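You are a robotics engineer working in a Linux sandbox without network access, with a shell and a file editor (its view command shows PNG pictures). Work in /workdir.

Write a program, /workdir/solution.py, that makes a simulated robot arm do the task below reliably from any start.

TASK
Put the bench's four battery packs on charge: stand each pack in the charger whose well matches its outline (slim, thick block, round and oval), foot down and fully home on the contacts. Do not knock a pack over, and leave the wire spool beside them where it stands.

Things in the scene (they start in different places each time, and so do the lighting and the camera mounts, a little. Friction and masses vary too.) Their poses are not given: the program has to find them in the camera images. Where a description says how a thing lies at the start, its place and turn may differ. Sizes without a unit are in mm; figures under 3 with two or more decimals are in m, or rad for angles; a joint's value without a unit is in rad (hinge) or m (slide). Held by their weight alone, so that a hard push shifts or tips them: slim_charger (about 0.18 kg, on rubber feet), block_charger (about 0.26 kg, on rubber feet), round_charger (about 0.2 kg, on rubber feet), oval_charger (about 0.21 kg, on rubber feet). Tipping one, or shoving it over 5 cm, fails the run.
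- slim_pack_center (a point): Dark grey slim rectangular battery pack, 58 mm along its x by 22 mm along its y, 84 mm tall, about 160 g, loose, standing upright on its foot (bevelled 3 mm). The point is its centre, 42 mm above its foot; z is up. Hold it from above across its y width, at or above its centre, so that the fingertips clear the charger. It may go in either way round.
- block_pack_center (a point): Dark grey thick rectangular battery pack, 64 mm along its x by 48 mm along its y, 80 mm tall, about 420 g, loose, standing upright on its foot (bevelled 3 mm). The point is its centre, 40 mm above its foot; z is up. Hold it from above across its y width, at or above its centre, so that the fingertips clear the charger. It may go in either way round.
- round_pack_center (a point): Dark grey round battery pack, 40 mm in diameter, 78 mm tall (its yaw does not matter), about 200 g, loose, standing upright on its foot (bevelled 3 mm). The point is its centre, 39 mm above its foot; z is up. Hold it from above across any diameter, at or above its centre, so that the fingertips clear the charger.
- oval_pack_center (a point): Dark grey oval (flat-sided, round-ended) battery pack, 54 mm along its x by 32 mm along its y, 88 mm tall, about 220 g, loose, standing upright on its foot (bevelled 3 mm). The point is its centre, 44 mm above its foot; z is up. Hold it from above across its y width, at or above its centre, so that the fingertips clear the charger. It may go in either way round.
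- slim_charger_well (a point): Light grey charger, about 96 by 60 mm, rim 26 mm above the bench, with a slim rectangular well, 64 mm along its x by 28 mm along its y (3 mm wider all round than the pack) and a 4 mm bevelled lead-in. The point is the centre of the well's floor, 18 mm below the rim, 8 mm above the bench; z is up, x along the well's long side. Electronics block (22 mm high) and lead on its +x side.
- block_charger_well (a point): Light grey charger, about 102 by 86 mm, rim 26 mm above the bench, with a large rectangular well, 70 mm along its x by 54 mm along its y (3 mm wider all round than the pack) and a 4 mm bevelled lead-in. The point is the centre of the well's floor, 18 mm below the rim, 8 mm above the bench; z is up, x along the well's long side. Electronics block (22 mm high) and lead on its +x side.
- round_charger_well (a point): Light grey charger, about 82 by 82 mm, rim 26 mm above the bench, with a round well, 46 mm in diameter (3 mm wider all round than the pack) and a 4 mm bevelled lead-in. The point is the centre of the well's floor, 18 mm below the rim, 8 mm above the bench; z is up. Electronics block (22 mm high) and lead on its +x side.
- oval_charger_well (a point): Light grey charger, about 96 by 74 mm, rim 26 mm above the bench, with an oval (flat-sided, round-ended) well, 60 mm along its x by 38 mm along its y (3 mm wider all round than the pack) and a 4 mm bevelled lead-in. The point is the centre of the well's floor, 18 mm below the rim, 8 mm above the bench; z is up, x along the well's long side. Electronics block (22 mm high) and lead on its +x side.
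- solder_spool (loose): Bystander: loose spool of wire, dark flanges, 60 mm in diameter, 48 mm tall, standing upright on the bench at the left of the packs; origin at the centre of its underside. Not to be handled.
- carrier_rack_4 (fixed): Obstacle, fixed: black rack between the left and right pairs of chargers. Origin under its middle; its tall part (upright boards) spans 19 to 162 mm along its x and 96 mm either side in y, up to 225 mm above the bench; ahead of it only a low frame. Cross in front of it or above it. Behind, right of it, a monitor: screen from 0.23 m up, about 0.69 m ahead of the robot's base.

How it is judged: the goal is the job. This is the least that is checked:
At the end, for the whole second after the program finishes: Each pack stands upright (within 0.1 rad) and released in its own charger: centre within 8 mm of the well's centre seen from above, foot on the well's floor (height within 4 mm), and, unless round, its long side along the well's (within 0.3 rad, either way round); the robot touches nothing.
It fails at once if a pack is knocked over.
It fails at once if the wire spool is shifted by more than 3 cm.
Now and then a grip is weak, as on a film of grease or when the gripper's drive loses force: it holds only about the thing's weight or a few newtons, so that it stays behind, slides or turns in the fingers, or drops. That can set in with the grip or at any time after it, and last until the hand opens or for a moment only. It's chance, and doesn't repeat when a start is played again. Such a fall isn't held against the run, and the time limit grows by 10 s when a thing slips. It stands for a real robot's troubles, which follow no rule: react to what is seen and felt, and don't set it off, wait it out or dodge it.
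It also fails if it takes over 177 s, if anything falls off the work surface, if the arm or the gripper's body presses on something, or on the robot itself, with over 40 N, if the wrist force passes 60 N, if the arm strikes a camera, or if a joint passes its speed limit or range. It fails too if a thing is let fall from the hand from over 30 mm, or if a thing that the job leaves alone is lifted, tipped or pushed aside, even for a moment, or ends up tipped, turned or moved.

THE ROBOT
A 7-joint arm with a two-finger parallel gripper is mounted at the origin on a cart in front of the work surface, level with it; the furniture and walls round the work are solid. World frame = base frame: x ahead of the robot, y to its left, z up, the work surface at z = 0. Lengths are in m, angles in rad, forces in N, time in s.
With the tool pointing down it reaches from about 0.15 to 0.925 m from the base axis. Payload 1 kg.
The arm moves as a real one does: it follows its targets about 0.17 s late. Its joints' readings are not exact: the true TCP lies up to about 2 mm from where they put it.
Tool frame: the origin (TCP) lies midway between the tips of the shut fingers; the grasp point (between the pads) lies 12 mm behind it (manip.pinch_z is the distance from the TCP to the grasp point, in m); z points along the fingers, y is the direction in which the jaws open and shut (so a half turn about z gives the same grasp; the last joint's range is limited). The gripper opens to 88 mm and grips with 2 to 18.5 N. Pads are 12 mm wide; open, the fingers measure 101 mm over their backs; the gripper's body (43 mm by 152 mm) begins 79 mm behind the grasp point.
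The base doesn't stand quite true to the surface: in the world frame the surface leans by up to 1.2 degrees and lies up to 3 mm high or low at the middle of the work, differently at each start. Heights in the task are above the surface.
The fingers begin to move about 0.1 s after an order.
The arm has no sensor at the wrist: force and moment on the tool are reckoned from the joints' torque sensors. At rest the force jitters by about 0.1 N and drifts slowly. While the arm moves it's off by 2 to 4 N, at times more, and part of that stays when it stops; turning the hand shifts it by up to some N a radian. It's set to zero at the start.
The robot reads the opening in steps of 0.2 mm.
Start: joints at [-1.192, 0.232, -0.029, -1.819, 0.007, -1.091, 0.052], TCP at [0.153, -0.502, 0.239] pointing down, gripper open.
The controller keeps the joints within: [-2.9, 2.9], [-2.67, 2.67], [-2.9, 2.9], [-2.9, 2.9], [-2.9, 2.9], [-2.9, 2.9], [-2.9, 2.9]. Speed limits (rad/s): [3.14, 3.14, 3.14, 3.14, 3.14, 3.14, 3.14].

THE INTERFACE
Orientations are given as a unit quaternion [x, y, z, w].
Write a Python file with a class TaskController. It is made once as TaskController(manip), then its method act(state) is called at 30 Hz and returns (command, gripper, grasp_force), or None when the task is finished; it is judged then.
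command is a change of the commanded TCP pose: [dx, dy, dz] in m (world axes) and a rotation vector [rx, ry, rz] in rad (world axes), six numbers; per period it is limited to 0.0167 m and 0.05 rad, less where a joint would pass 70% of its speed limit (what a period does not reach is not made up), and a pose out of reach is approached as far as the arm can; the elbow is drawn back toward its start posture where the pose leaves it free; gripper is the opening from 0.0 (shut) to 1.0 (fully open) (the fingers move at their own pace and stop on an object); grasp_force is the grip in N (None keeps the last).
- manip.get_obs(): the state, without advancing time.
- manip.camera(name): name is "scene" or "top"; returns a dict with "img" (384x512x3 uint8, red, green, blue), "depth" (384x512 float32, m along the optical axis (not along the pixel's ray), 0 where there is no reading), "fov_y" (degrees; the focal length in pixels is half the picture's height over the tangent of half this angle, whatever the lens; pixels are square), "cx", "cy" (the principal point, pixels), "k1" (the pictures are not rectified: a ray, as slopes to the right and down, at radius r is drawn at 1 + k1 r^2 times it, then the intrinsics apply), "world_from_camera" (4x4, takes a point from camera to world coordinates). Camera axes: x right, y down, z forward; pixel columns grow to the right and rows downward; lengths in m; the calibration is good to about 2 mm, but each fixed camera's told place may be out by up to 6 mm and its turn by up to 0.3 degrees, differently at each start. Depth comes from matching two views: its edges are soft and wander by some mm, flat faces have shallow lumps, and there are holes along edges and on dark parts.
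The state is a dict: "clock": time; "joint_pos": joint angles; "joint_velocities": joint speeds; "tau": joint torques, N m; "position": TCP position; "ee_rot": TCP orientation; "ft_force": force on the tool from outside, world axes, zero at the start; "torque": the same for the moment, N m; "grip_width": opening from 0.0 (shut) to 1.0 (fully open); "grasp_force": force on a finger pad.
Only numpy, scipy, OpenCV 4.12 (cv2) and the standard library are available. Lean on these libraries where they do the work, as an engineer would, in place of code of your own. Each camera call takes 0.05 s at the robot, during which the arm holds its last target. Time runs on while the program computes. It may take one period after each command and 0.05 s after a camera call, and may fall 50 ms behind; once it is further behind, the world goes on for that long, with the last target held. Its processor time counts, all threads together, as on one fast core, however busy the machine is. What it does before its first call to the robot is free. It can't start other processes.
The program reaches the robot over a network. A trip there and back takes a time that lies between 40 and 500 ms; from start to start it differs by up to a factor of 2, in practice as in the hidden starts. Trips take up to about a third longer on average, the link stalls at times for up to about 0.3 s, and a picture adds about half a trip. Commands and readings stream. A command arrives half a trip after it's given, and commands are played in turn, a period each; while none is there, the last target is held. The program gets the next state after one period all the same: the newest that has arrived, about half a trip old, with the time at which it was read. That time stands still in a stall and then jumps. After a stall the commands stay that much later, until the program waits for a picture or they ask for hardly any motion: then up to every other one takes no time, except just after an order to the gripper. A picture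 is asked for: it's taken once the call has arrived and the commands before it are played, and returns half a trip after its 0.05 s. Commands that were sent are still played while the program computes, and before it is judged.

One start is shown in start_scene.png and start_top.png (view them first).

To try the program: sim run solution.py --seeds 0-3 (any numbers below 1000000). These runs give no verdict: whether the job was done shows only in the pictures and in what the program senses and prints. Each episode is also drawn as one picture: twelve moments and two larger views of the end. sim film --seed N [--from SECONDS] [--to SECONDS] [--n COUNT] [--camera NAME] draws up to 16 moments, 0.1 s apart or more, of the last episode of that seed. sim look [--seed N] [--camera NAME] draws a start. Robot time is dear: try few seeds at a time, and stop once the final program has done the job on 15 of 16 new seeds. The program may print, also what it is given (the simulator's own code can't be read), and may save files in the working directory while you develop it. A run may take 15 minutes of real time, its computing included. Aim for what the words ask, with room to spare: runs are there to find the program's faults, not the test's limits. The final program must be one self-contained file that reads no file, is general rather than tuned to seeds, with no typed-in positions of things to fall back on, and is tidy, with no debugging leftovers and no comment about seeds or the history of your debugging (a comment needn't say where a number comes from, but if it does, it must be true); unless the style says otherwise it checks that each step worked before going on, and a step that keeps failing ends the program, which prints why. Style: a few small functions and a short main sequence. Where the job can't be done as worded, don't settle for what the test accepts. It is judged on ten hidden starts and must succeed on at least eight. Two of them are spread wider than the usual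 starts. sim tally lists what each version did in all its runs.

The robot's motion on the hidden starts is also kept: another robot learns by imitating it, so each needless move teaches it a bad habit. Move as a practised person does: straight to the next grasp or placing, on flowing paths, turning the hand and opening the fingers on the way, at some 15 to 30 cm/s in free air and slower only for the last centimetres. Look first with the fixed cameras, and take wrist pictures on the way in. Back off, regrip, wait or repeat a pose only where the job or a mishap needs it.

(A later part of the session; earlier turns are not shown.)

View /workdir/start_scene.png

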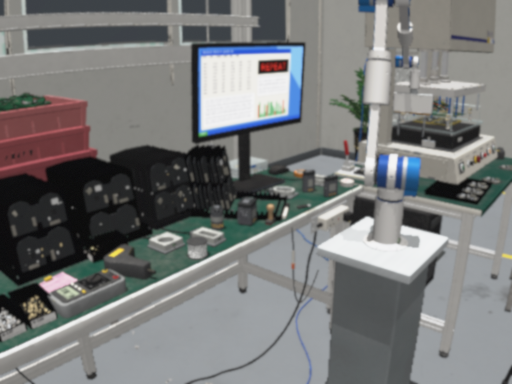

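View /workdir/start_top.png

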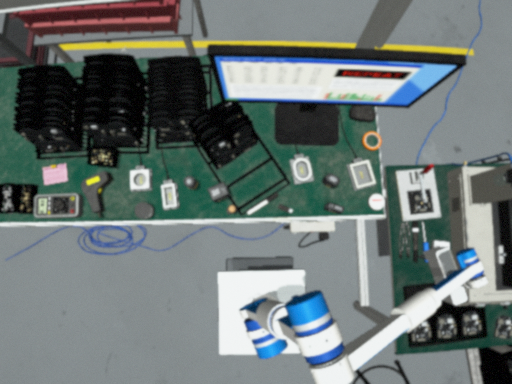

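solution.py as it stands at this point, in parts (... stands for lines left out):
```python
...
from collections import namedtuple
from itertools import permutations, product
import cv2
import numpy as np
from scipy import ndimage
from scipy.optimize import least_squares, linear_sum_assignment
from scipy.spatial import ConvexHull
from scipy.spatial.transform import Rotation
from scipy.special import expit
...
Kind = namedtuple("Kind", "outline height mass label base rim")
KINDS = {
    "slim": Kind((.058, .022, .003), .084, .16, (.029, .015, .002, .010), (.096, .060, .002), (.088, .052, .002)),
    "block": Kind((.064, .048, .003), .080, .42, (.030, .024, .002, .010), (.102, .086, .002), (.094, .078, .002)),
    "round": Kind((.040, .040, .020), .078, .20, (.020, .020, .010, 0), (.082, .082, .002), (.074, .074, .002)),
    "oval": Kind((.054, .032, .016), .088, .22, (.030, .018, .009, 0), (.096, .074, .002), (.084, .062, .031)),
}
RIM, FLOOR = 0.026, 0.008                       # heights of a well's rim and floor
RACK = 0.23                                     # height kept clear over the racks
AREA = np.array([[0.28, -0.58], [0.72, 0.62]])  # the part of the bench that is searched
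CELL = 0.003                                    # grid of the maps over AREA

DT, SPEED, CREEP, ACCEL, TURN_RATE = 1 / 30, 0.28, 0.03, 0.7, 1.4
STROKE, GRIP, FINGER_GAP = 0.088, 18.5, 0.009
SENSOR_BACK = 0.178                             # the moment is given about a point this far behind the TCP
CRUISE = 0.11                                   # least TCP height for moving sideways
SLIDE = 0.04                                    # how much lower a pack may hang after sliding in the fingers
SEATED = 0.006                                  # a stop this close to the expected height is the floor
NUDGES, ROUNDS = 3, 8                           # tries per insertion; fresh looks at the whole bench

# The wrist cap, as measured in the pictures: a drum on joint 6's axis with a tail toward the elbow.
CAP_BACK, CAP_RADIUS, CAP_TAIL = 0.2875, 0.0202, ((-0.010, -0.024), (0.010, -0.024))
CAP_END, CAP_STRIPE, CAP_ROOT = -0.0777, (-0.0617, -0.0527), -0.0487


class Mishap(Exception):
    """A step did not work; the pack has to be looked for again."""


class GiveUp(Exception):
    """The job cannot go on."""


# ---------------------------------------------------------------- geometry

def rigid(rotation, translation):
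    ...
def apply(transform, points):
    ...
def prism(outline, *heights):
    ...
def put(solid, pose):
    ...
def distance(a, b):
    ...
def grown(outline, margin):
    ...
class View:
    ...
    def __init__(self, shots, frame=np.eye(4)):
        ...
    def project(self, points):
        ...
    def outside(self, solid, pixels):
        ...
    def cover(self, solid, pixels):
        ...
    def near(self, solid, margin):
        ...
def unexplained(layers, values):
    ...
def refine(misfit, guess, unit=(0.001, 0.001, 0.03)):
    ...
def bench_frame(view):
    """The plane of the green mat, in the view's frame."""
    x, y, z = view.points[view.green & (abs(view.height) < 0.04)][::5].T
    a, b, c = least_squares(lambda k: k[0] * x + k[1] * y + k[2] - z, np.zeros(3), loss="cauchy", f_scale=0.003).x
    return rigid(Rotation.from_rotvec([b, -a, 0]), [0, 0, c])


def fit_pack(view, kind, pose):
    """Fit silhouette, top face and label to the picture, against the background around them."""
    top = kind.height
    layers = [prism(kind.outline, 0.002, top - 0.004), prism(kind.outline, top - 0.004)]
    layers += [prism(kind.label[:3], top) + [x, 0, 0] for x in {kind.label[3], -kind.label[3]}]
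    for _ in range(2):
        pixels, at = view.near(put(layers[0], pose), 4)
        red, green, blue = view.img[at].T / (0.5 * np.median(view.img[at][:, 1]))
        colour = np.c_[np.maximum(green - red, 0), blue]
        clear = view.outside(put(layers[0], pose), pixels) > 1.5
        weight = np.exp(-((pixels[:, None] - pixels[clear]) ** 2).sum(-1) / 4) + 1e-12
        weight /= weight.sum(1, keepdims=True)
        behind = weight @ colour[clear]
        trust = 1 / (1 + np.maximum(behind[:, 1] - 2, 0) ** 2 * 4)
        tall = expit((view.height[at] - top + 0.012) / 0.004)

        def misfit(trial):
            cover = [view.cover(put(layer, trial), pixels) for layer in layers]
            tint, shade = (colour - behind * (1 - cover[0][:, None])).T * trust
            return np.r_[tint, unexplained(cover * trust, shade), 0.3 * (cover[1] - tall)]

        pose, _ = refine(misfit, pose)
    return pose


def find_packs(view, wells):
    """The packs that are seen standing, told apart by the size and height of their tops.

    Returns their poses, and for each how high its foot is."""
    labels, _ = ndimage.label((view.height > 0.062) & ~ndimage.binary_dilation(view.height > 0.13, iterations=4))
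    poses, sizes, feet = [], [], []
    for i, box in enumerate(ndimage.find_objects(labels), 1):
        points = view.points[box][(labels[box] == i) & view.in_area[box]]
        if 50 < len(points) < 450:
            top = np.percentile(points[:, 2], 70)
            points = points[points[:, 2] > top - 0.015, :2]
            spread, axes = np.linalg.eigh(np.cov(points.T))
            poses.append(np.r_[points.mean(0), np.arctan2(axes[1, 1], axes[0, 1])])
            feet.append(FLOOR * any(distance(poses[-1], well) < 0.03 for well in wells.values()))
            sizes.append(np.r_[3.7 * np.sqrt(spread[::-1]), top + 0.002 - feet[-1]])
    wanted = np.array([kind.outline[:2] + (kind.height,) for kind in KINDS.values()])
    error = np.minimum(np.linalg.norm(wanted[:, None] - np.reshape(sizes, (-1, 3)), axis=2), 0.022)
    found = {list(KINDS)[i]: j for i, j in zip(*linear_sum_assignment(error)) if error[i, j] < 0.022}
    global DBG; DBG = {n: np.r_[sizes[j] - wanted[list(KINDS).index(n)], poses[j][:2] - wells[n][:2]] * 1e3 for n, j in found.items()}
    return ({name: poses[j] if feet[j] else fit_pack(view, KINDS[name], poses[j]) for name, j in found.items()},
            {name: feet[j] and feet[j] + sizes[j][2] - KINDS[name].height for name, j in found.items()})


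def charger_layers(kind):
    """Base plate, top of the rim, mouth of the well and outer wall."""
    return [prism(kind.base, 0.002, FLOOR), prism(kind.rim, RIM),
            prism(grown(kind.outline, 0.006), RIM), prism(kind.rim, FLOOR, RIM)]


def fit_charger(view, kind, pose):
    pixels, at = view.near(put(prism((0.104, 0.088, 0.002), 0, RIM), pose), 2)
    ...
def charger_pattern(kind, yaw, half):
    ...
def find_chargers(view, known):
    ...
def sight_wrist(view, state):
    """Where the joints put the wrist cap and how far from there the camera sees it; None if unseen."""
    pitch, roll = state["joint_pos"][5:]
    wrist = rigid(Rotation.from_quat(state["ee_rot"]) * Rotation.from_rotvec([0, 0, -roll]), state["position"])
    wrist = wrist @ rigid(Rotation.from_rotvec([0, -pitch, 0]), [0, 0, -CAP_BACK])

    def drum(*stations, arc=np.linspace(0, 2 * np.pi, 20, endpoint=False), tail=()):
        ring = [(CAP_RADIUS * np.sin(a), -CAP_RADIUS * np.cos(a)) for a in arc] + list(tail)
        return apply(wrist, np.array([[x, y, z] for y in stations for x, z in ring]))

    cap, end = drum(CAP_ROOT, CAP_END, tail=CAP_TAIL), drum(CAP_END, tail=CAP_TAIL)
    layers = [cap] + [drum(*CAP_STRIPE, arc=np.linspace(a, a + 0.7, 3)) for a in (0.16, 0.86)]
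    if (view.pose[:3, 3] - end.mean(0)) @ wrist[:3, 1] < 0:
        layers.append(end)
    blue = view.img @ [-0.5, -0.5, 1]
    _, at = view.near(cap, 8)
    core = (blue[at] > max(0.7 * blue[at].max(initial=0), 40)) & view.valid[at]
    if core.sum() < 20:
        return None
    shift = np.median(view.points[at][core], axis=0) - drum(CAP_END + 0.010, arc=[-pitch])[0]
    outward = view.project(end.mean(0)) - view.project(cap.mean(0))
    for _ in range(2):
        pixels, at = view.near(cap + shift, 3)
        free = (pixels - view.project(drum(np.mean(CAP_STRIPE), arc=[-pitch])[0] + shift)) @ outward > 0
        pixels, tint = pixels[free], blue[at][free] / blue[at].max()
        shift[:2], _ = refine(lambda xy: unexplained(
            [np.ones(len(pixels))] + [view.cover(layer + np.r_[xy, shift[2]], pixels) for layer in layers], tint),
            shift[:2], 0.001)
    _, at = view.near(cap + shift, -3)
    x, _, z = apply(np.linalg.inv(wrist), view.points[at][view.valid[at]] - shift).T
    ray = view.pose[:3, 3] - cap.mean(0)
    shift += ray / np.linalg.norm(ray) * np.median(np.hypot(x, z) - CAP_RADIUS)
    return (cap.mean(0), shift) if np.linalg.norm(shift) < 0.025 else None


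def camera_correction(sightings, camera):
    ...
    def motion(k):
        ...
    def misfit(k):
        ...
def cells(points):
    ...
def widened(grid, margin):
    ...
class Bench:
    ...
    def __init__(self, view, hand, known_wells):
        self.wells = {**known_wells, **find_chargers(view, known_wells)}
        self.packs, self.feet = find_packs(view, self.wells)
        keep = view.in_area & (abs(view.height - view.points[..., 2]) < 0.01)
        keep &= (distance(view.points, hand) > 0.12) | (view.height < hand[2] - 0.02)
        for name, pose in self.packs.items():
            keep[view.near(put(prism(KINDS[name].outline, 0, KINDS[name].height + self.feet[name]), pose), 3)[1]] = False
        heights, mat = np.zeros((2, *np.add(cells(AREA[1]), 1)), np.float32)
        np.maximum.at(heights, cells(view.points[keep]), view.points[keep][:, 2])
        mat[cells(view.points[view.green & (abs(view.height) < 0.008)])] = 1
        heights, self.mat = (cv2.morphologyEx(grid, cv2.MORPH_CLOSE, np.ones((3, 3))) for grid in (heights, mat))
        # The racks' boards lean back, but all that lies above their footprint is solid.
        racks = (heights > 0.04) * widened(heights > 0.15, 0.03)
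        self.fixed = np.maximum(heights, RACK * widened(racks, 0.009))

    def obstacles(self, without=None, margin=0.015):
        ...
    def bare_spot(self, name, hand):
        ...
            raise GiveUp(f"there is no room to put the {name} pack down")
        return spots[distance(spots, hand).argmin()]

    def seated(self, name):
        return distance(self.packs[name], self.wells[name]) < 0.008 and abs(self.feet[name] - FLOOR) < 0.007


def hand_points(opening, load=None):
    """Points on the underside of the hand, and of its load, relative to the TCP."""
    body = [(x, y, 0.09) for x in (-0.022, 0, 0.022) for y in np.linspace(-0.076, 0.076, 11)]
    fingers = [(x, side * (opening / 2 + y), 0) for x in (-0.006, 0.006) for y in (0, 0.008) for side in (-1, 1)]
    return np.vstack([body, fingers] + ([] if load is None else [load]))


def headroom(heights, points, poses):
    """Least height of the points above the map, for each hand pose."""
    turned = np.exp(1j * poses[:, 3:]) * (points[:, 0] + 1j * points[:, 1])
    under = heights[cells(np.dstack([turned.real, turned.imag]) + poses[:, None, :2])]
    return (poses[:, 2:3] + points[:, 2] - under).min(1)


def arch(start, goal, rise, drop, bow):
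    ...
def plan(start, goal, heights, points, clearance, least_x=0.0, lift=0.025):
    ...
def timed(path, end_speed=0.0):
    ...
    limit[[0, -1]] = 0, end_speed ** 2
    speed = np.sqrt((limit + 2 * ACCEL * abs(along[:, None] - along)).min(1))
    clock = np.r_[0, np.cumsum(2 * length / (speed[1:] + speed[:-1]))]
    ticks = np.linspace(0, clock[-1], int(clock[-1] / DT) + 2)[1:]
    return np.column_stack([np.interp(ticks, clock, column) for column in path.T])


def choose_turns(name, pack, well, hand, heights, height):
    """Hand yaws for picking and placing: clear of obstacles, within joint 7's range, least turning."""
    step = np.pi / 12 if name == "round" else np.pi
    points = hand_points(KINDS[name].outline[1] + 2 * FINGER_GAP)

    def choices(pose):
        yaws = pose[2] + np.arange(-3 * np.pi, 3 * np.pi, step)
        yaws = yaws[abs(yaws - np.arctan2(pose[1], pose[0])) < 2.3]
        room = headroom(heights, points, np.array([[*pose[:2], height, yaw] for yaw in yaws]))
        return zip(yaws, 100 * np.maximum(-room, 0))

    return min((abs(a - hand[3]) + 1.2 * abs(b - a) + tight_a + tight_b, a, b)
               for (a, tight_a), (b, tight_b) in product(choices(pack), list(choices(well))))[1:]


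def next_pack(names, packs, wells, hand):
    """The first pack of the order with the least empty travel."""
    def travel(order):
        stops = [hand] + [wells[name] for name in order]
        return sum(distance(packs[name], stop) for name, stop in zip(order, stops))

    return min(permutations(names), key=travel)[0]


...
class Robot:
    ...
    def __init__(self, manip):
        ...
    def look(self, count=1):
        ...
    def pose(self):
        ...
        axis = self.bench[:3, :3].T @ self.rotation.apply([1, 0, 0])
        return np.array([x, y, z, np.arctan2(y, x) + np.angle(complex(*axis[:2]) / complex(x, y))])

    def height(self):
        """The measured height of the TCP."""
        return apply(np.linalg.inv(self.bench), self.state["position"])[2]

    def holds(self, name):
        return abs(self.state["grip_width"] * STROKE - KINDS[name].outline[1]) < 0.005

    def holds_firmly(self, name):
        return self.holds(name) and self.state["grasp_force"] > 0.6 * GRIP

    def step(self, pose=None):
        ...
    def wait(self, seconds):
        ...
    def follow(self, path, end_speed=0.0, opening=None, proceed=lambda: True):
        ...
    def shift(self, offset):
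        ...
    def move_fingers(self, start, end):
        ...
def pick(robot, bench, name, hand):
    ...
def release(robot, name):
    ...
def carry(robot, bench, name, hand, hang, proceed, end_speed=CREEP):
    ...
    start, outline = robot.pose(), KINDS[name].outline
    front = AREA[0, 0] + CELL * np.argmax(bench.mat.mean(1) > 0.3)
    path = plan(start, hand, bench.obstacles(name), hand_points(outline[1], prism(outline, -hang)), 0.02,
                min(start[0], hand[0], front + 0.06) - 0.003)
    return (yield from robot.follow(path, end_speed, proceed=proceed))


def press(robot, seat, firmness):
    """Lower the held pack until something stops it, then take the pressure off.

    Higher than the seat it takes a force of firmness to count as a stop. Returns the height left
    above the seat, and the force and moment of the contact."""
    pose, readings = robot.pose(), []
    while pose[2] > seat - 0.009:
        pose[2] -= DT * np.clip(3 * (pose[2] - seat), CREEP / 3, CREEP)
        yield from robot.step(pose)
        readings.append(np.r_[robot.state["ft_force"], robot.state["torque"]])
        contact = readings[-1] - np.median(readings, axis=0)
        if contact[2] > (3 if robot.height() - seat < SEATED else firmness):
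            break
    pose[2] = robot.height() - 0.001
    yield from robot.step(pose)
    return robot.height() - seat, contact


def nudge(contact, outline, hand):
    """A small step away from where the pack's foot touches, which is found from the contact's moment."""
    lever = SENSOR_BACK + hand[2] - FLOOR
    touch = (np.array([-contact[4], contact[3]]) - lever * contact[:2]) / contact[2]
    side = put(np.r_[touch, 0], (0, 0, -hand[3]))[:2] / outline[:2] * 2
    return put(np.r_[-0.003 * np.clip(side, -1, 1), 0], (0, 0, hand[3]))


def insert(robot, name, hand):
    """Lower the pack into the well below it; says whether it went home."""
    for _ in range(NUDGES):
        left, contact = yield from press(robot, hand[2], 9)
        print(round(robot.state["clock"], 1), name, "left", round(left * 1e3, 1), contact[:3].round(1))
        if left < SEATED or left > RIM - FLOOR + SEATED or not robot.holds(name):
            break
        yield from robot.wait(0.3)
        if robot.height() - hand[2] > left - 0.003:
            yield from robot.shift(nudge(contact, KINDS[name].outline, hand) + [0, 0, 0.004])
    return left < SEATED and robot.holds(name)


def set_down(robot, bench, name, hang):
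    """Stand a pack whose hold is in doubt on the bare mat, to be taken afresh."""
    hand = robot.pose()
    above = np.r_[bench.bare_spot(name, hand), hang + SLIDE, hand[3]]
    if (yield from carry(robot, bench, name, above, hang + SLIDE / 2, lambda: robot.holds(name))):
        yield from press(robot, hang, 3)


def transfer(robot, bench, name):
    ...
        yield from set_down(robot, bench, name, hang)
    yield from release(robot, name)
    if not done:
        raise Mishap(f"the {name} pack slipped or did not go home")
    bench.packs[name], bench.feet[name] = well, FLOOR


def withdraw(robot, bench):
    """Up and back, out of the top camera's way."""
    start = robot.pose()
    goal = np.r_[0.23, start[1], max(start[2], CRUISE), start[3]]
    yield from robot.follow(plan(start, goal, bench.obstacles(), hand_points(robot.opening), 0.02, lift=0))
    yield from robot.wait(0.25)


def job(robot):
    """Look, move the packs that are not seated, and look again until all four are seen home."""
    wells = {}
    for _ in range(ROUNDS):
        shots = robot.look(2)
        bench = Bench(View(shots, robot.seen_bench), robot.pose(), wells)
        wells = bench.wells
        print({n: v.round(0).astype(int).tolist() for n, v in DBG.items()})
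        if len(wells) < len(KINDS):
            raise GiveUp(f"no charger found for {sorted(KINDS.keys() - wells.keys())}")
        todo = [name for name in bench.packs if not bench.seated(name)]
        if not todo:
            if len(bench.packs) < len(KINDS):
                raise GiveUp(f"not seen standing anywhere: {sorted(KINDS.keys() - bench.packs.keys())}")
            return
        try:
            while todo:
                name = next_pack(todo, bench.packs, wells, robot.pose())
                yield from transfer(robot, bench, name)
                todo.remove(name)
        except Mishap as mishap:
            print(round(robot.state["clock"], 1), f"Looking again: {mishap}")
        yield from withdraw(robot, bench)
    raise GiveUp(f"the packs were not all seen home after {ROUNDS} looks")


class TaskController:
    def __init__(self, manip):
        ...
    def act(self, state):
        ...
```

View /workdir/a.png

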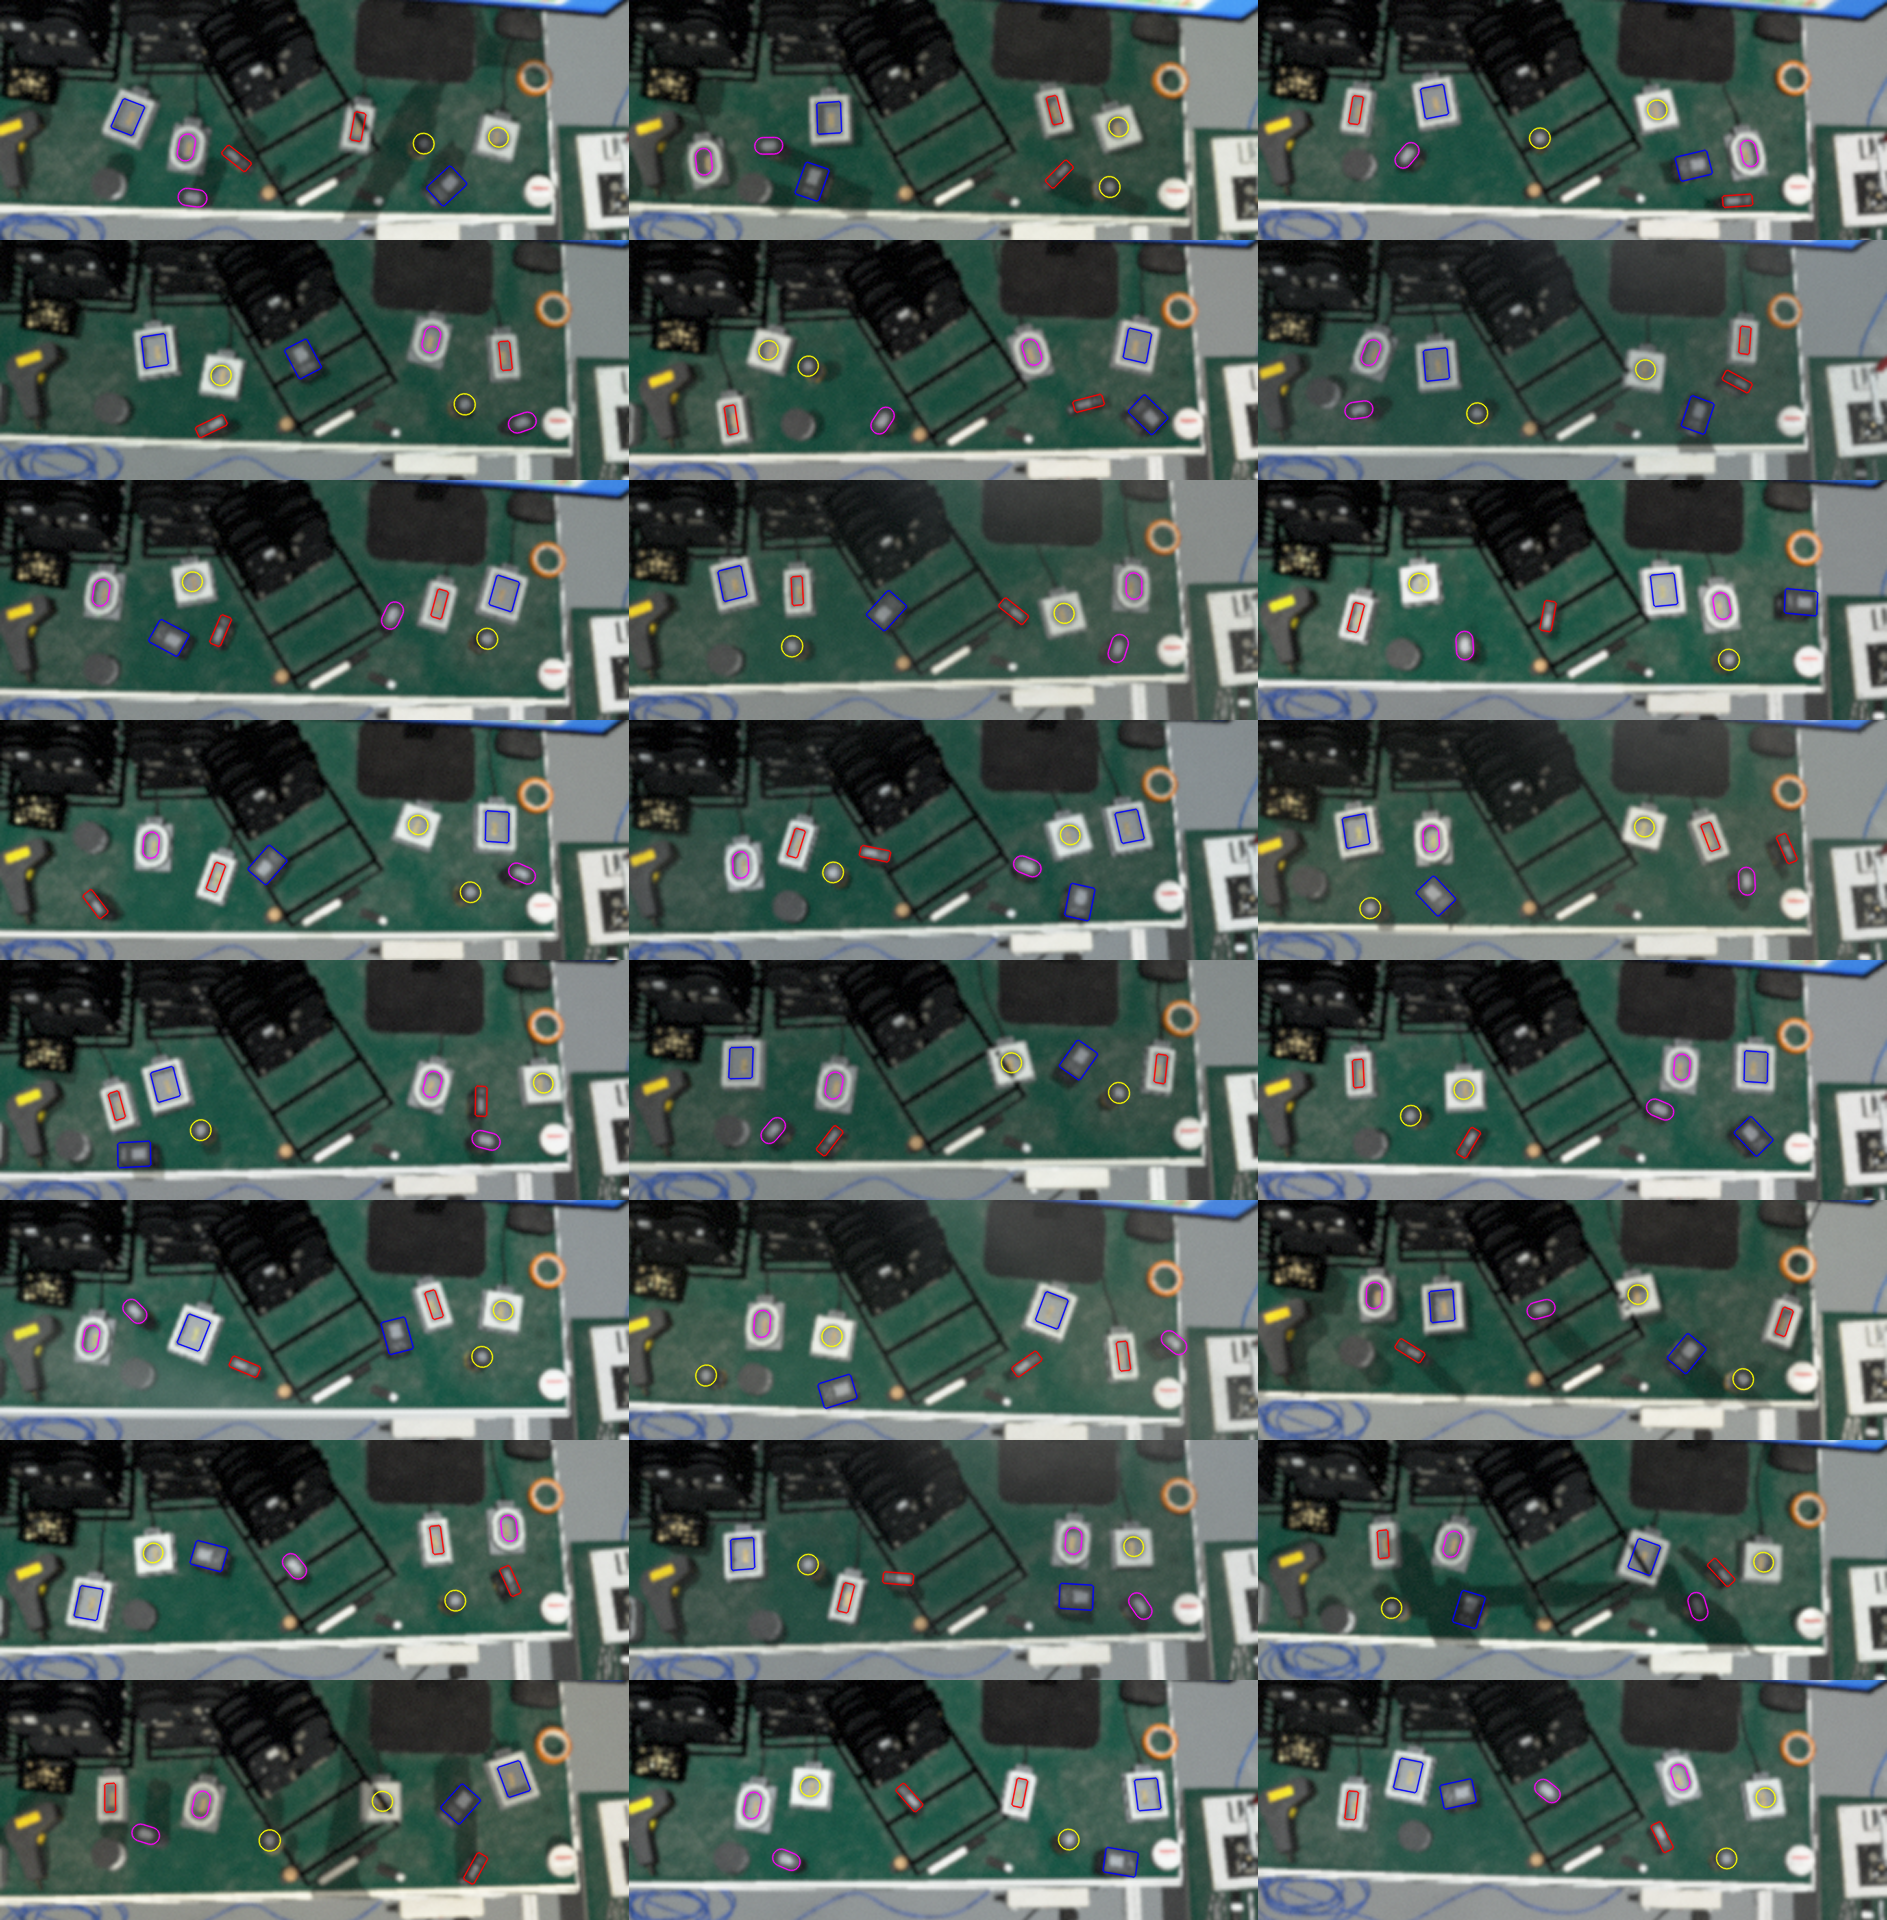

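```bash
cd /workdir; cat > rk.py <<'E'
from solution import *
import pickle,glob
np.set_printoptions(precision=0,suppress=True,linewidth=190)
x,y=np.meshgrid(np.arange(.78,.30,-.0005),np.arange(.42,-.16,-.0005),indexing='ij')
I=[];Hs=[];hands=[]
for f in sorted(glob.glob('starts/*')):
    sh,o=pickle.load(open(f,'rb')); v=View(sh); B=bench_frame(v); T=camera_correction([sight_wrist(v,o)],v.pose[:3,3]); v=View(sh,B)
    b=Bench(v,np.r_[o['position'],-1.3],{}); off=(apply(T@B,np.array([.5,.1,0]))-[.5,.1,0])*[1,1,0]
    P=np.dstack([x,y,x*0+.015])-off
    I.append(cv2.remap(v.img,v.project(P).astype('f4'),None,cv2.INTER_CUBIC))
    keep=v.in_area&(abs(v.height-v.points[...,2])<.01); H=np.zeros_like(b.fixed); np.maximum.at(H,cells(v.points[keep]),v.points[keep][:,2]); H=cv2.morphologyEx(H,cv2.MORPH_CLOSE,np.ones((3,3))); Hs.append(H[cells(P)])
    for D,c in((b.packs,(0,0,255)),(b.wells,(255,255,255))):
        for n,p in D.items():
            if n!='round' and headroom(b.obstacles(n,.009),hand_points(.04),np.array([[*p[:2],.04,p[2]]]))[0]<0: hands.append((f[7:13],n,p+off,c))
pickle.dump(hands,open('hands.pkl','wb'))
im=np.uint8(np.clip(np.median(I,0)[...,::-1]*2,0,255)).copy(); hm=cv2.applyColorMap(np.uint8(np.clip(np.median(Hs,0)*1000,0,255)),cv2.COLORMAP_TURBO)
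px=lambda P:np.int32(np.c_[(.42-P[:,1])/.0005,(.78-P[:,0])/.0005])
for k,n,p,c in hands:
    cv2.polylines(hm,[px(put(prism((.043,.152,.002),0),p))],True,c,2); cv2.putText(hm,k+n,tuple(px(p[None])[0].tolist()),0,.5,c,1)
cv2.imwrite('a.png',np.hstack([im,hm]))
E
python3 rk.py
```

View /workdir/a.png

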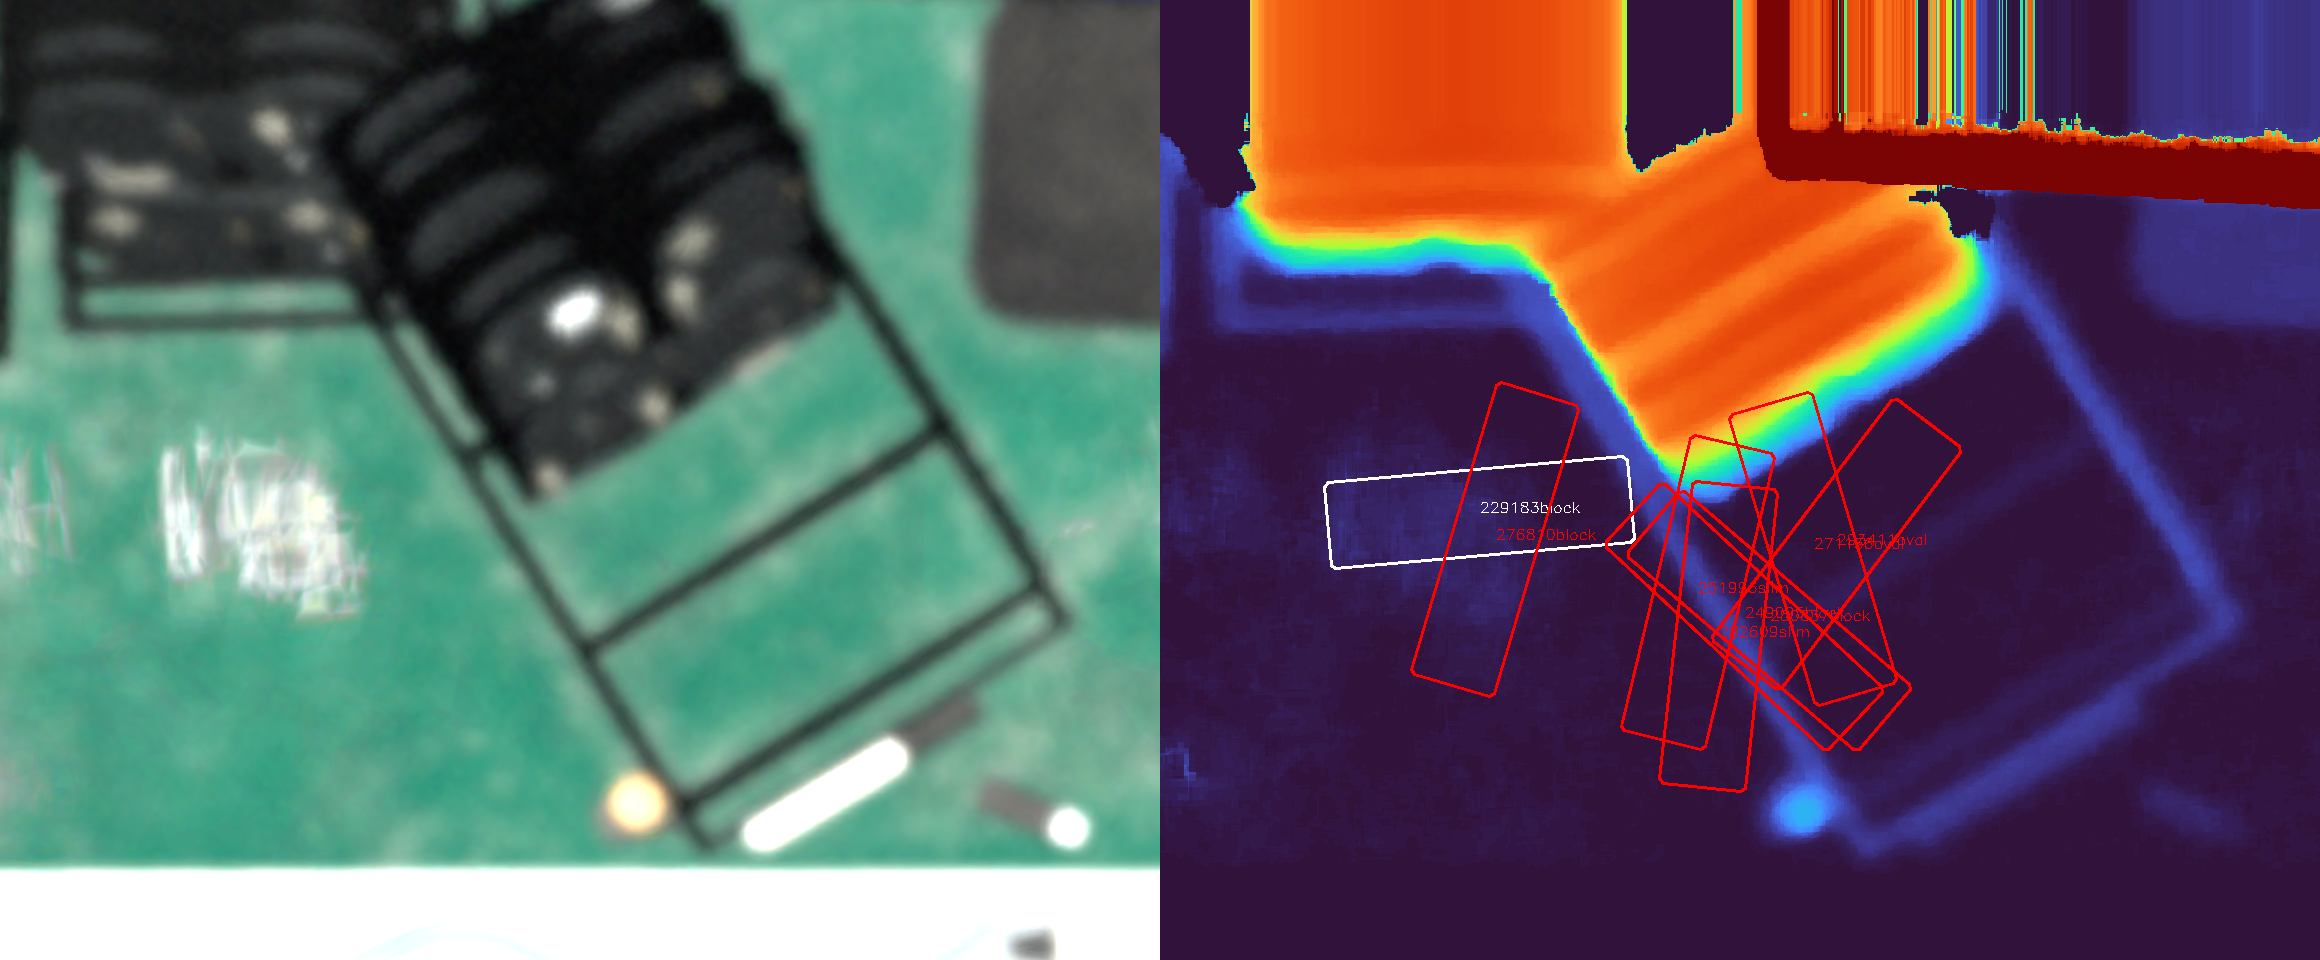

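```bash
cd /workdir; python3 - <<'E'
s=open('solution.py').read()
def sub(a,b):
    global s
    assert s.count(a)==1,a
    s=s.replace(a,b)
def between(a,b,new):
    global s
    i=s.index(a); j=s.index(b,i) if b else len(s)
    s=s[:i]+new+s[j:]
sub('''def fit_pack(view, kind, pose):''','''def pack_layers(kind, bottom, top):
    """Silhouette, top face and label; the label is drawn at both ends, as either may be right."""
    labels = [prism(kind.label[:3], top) + [x, 0, 0] for x in {kind.label[3], -kind.label[3]}]
    return [prism(kind.outline, bottom, top - 0.004), prism(kind.outline, top - 0.004)] + labels


def fit_pack(view, kind, pose):''')
between("    top = kind.height\n","    for _ in range(2):\n        pixels, at = view.near(put(layers[0]","    layers = pack_layers(kind, 0.002, kind.height)\n")
sub('"""Fit silhouette, top face and label to the picture, against the background around them."""','"""Fit a pack on the mat, against the background that is seen around it."""')
sub("view.height[at] - top + 0.012","view.height[at] - kind.height + 0.012")
sub("def find_packs(",'''def fit_pack_in_well(view, kind, pose, well):
    """Fit a pack against its charger; of a start at the given pose and one at the well, the better counts."""
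    layers = pack_layers(kind, RIM, FLOOR + kind.height)
    pixels, at = view.near(put(layers[0], pose), 3)
    grey = view.img[at][:, 2] / np.percentile(view.img[at][:, 2], 95)
    behind = [np.ones(len(pixels))] + [view.cover(put(layer, well), pixels) for layer in charger_layers(kind)]

    def misfit(trial):
        cover = [view.cover(put(layer, trial), pixels) for layer in layers]
        return unexplained(cover + [layer * (1 - cover[0]) for layer in behind], grey)

    return min((refine(misfit, np.r_[start[:2], well[2]]) for start in (pose, well)), key=lambda fit: fit[1])[0]


def find_packs(''')
between("def find_packs(","def charger_layers",'''def find_packs(view, wells):
    """Poses and foot heights of the packs that are seen standing, told apart by their tops' size and height."""
    labels, _ = ndimage.label((view.height > 0.062) & ~ndimage.binary_dilation(view.height > 0.13, iterations=4))
    blobs, sizes = [], []
    for i, box in enumerate(ndimage.find_objects(labels), 1):
        points = view.points[box][(labels[box] == i) & view.in_area[box]]
        if 50 < len(points) < 450:
            top = np.percentile(points[:, 2], 70) + 0.002
            points = points[points[:, 2] > top - 0.022, :2]
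            spread, axes = np.linalg.eigh(np.cov(points.T))
            pose = np.r_[points.mean(0), np.arctan2(axes[1, 1], axes[0, 1])]
            raised = any(distance(pose, well) < 0.035 for well in wells.values())
            blobs.append((pose, top, raised))
            sizes.append(np.r_[3.8 * np.sqrt(spread[::-1]), top - FLOOR * raised])
    wanted = np.array([kind.outline[:2] + (kind.height,) for kind in KINDS.values()])
    error = np.minimum(np.linalg.norm(wanted[:, None] - np.reshape(sizes, (-1, 3)), axis=2), 0.024)
    packs, feet = {}, {}
    for i, j in zip(*linear_sum_assignment(error)):
        (name, kind), (pose, top, raised) = list(KINDS.items())[i], blobs[j]
        if error[i, j] < 0.024:
            packs[name] = fit_pack_in_well(view, kind, pose, wells[name]) if raised else fit_pack(view, kind, pose)
            feet[name] = max(top - kind.height, FLOOR) if raised else 0.0
    return packs, feet


''')
sub("""        self.packs, self.feet = find_packs""","""        if len(self.wells) < len(KINDS):
            raise GiveUp(f"no charger found for {sorted(KINDS.keys() - self.wells.keys())}")
        self.packs, self.feet = find_packs""")
between("def choose_turns","def next_pack",'''def choose_grasp(bench, name, hand, hang):
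    """The grasp with room for the hand at pack and well, within joint 7's range and with the least turning.

    A pack is held across its width unless there is only room across its length."""
    outline, pack, well = KINDS[name].outline, bench.packs[name], bench.wells[name]
    maps = [(bench.obstacles(name, margin), cost) for margin, cost in ((0, BLOCKED), (0.006, 10), (0.02, 1))]
    options = []
    for quarter, held in enumerate([outline, (outline[1], outline[0], outline[2])]):
        points, choices = hand_points(min(held[1] + 2 * FINGER_GAP, STROKE)), []
        for pose, weight in ((pack, 2), (well, 1)):
            yaws = pose[2] + quarter * np.pi / 2 + np.arange(-3 * np.pi, 3 * np.pi, np.pi / (12 if name == "round" else 1))
            yaws = yaws[abs(yaws - np.arctan2(pose[1], pose[0])) < 2.3]
            poses = np.array([[*pose[:2], hang + 0.005, yaw] for yaw in yaws])
            choices.append(list(zip(yaws, weight * sum(cost * (headroom(m, points, poses) < 0) for m, cost in maps))))
        options += [(abs(a - hand[3]) + 1.2 * abs(b - a) + 7 * quarter + tight_a + tight_b,
                     Grasp(held, a, b if tight_b < BLOCKED else None), tight_a)
                    for (a, tight_a), (b, tight_b) in product(*choices)]
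    _, grasp, tight = min(options, key=lambda option: option[0])
    if tight >= 2 * BLOCKED:
        raise GiveUp(f"there is no room for the hand at the {name} pack")
    return grasp


''')
sub('''RIM, FLOOR = 0.026''','''# A grasp: the pack's outline in the hand's axes, and the hand's yaws (None if the well is out of its reach).
Grasp = namedtuple("Grasp", "outline pick_yaw place_yaw")

RIM, FLOOR = 0.026''')
sub("NUDGES, ROUNDS =","BLOCKED = 100                                   # cost of a hand pose that meets an obstacle\nNUDGES, ROUNDS =")
between("    def holds(self","    def step(",'''    def holds(self):
        return self.state["grip_width"] * STROKE > 0.015

    def holds_firmly(self, width):
        return abs(self.state["grip_width"] * STROKE - width) < 0.005 and self.state["grasp_force"] > 0.6 * GRIP

''')
between("def pick(","def press(",'''def grip(robot, width):
    """Close on the pack, opening and closing again if the hold is weak; says whether it is firm.

    The picture that calibrates this spot is taken as the fingers close."""
    for attempt in range(3):
        yield from robot.wait(0.1)
        yield from robot.move_fingers(robot.opening, width - 0.004)
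        robot.opening = 0
        yield from robot.step()
        if attempt == 0:
            robot.look()
        for _ in range(20):
            if robot.holds_firmly(width):
                return True
            yield from robot.step()
        yield from release(robot, width)
        yield from robot.wait(0.2)
    return False


def release(robot, width):
    yield from robot.move_fingers(width, width + 2 * FINGER_GAP)


def pick(robot, bench, hand, width):
    """Go to the hand pose, opening the fingers on the way, and grip."""
    opening = width + 2 * FINGER_GAP
    points = np.vstack([hand_points(opening), hand_points(robot.opening)])
    yield from robot.follow(plan(robot.pose(), hand, bench.obstacles(), points, 0.012), opening=opening)
    return (yield from grip(robot, width))


def carry(robot, bench, name, load, hand, proceed, end_speed=CREEP):
    """Take the held pack, whose foot is the ring of points load, to a hand pose without leaving the bench."""
    start = robot.pose()
    front = AREA[0, 0] + CELL * np.argmax(bench.mat.mean(1) > 0.3)
    path = plan(start, hand, bench.obstacles(name), np.vstack([hand_points(np.ptp(load[:, 1])), load]), 0.02,
                min(start[0], hand[0], front + 0.06) - 0.003)
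    return (yield from robot.follow(path, end_speed, proceed=proceed))


''')
between("def hand_points","def headroom",'''def hand_points(opening):
    """Points on the underside of the hand's body and fingers, relative to the TCP."""
    body = [(x, y, 0.09) for x in (-0.022, 0, 0.022) for y in np.linspace(-0.076, 0.076, 11)]
    fingers = [(x, side * (opening / 2 + y), 0) for x in (-0.006, 0.006) for y in (0, 0.008) for side in (-1, 1)]
    return np.vstack([body, fingers])


''')
between("def insert(","def withdraw(",'''def insert(robot, outline, hand):
    """Lower the pack into the well below it; says whether it went home."""
    for _ in range(NUDGES):
        left, contact = yield from press(robot, hand[2], 9)
        print(round(robot.state["clock"], 1), "left", round(left * 1e3, 1), contact[:3].round(1))
        if not SEATED < left < RIM - FLOOR + SEATED or not robot.holds():
            break
        yield from robot.wait(0.3)
        if robot.height() - hand[2] > left - 0.003:
            yield from robot.shift(nudge(contact, outline, hand) + [0, 0, 0.004])
    return left < SEATED and robot.holds()


def place(robot, bench, name, outline, hand):
    """Carry the pack to the hand pose that seats it; says whether it went home.

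    Far from any sighting of the wrist, the camera is first calibrated above the well."""
    above = hand + [0, 0, RIM - FLOOR + 0.008, 0]
    unsighted = all(distance(at, hand) > 0.35 for at, _ in robot.sightings)
    if not (yield from carry(robot, bench, name, prism(outline, FLOOR - hand[2]), above,
                             lambda: robot.holds_firmly(outline[1]), 0 if unsighted else CREEP)):
        return False
    if unsighted:
        yield from robot.wait(0.25)
        robot.look()
    return (yield from insert(robot, outline, hand))


def set_down(robot, bench, name, outline, hang):
    """Stand the pack on the bare mat, allowing for its having slid in the fingers."""
    hand = robot.pose()
    above = np.r_[bench.bare_spot(name, hand), hang + SLIDE, hand[3]]
    if (yield from carry(robot, bench, name, prism(outline, -hang - SLIDE / 2), above, robot.holds)):
        yield from press(robot, hang, 3)


def transfer(robot, bench, name):
    """Move one pack to its well, or failing that to the mat; says whether it went home."""
    pack, well, foot = bench.packs[name], bench.wells[name], bench.feet[name]
    hang = KINDS[name].height / 2 + 0.008 - robot.manip.pinch_z
    outline, pick_yaw, place_yaw = choose_grasp(bench, name, robot.pose(), hang)
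    if not (yield from pick(robot, bench, np.r_[pack[:2], foot + hang, pick_yaw], outline[1])):
        return False
    hang, home = robot.height() - foot, False
    if place_yaw is not None and not foot:
        offset = (pack[:2] - robot.pose()[:2]) @ [np.cos(pick_yaw), np.sin(pick_yaw)]
        seat = put(np.array([-offset, 0, FLOOR + hang]), (*well[:2], place_yaw))
        home = yield from place(robot, bench, name, outline, np.r_[seat, place_yaw])
    if home:
        bench.packs[name], bench.feet[name] = well, FLOOR
    elif robot.holds():
        yield from set_down(robot, bench, name, outline, hang)
    yield from release(robot, outline[1])
    return home


''')
sub("def press(robot, seat, firmness):","def press(robot, hand, firmness):")
sub('''    """Lower the held pack until something stops it, then take the pressure off.

    Higher than the seat it takes a force of firmness to count as a stop. Returns the height left
    above the seat, and the force and moment of the contact."""
    pose, readings = robot.pose(), []
    while pose[2] > seat - 0.009:
''','''    """Lower the held pack toward a hand pose until something stops it, then take the pressure off.

    Well above that pose it takes a force of firmness to count as a stop. Returns the height that
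    is left, and the force and moment of the contact."""
    pose, seat, readings = robot.pose(), hand[2], []
    while not readings or pose[2] > seat - 0.009:
        pose[:2] += 0.4 * (hand[:2] - pose[:2])
''')
sub("press(robot, hand[2], 9)","press(robot, hand, 9)")
sub("press(robot, hang, 3)","press(robot, above - [0, 0, SLIDE, 0], 3)")
sub('''            yield from robot.shift(nudge(contact, outline, hand) + [0, 0, 0.004])
''','''            step = nudge(contact, outline, hand)
            hand = hand + np.r_[step, 0]
            yield from robot.shift(step + [0, 0, 0.004])
''')
between("def job(","class TaskController",'''def job(robot):
    """Look, move the packs that are not seated, and look again until all four are seen home."""
    wells = {}
    for _ in range(ROUNDS):
        shots = robot.look(2)
        bench = Bench(View(shots, robot.seen_bench), robot.pose(), wells)
        wells, todo = bench.wells, [name for name in bench.packs if not bench.seated(name)]
        print({n: (np.r_[(bench.packs[n] - wells[n])[:2], bench.feet[n]] * 1e3).round(1).tolist() for n in bench.packs})
        if not todo:
            if len(bench.packs) < len(KINDS):
                raise GiveUp(f"not seen standing anywhere: {sorted(KINDS.keys() - bench.packs.keys())}")
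            return
        while todo:
            name = next_pack(todo, bench.packs, wells, robot.pose())
            if not (yield from transfer(robot, bench, name)):
                print(f"The {name} pack is not home; looking again.", round(robot.state["clock"], 1))
                break
            todo.remove(name)
        yield from withdraw(robot, bench)
    raise GiveUp(f"the packs were not all seen home after {ROUNDS} looks")


''')
between("class Mishap","class GiveUp","")
open('solution.py','w').write(s)
E
cat > off.py <<'E'
from solution import *
import pickle,glob,time
np.set_printoptions(precision=1,suppress=True,linewidth=190)
for f in sorted(glob.glob('starts/*')):
    sh,o=pickle.load(open(f,'rb')); t=time.process_time()
    v=View(sh); B=bench_frame(v); v=View(sh,B); b=Bench(v,np.r_[o['position'],-1.3],{}); out=[]; t=time.process_time()-t; t1=time.process_time()
    for n in KINDS:
        g=choose_grasp(b,n,np.array([0,0,0,-1.]),KINDS[n].height/2-.004)
        if g.outline!=KINDS[n].outline or g.place_yaw is None: out.append((n,g))
    print(f[7:13],len(b.packs),round(t,2),round((time.process_time()-t1)/4,3),out)
for f in sorted(glob.glob('runs/*')):
    L=pickle.load(open(f,'rb')); C=find_chargers(View([s[1] for s in L['shots'][:2]],L['seen']),{}); v=View(L['final'],L['seen'])
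    P,F=find_packs(v,C); print(f,{n:np.r_[(P[n]-C[n])[:2],F[n]]*1e3 for n in P})
E
OMP_NUM_THREADS=1 python3 off.py
```

```text
226926 4 0.51 0.002 []
229183 4 0.43 0.002 [('block', Grasp(outline=(0.048, 0.064, 0.003), pick_yaw=np.float64(1.2799273763965289), place_yaw=np.float64(1.6592810589115627)))]
231231 4 0.45 0.002 []
232545 4 0.46 0.002 []
239671 4 0.48 0.002 []
245329 4 0.45 0.002 []
245830 4 0.5 0.002 []
249095 4 0.46 0.002 [('block', Grasp(outline=(0.048, 0.064, 0.003), pick_yaw=np.float64(0.8179526006704547), place_yaw=None))]
249319 4 0.46 0.002 []
250837 4 0.48 0.002 [('block', Grasp(outline=(0.048, 0.064, 0.003), pick_yaw=np.float64(0.8642902611037107), place_yaw=np.float64(1.5077196583176775)))]
251996 4 0.44 0.002 [('slim', Grasp(outline=(0.022, 0.058, 0.003), pick_yaw=np.float64(-0.23324124464606388), place_yaw=np.float64(1.2733351843767773)))]
261032 4 0.48 0.002 []
262589 4 0.48 0.002 []
265219 4 0.44 0.002 []
266312 4 0.45 0.002 []
270796 4 0.44 0.002 []
271071 4 0.44 0.002 []
271136 4 0.45 0.002 [('oval', Grasp(outline=(0.032, 0.054, 0.016), pick_yaw=np.float64(0.28992227331732057), place_yaw=np.float64(1.608780129113383)))]
276810 4 0.45 0.002 []
282609 4 0.44 0.002 [('slim', Grasp(outline=(0.022, 0.058, 0.003), pick_yaw=np.float64(-0.10942216552658257), place_yaw=np.float64(1.3159564875898537)))]
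285862 4 0.42 0.002 []
286352 4 0.41 0.002 []
289640 4 0.41 0.002 []
Traceback (most recent call last):
  File "/workdir/off.py", line 8, in <module>
    g=choose_grasp(b,n,np.array([0,0,0,-1.]),KINDS[n].height/2-.004)
  File "/workdir/solution.py", line 432, in choose_grasp
    raise GiveUp(f"there is no room for the hand at the {name} pack")
solution.GiveUp: there is no room for the hand at the oval pack
```

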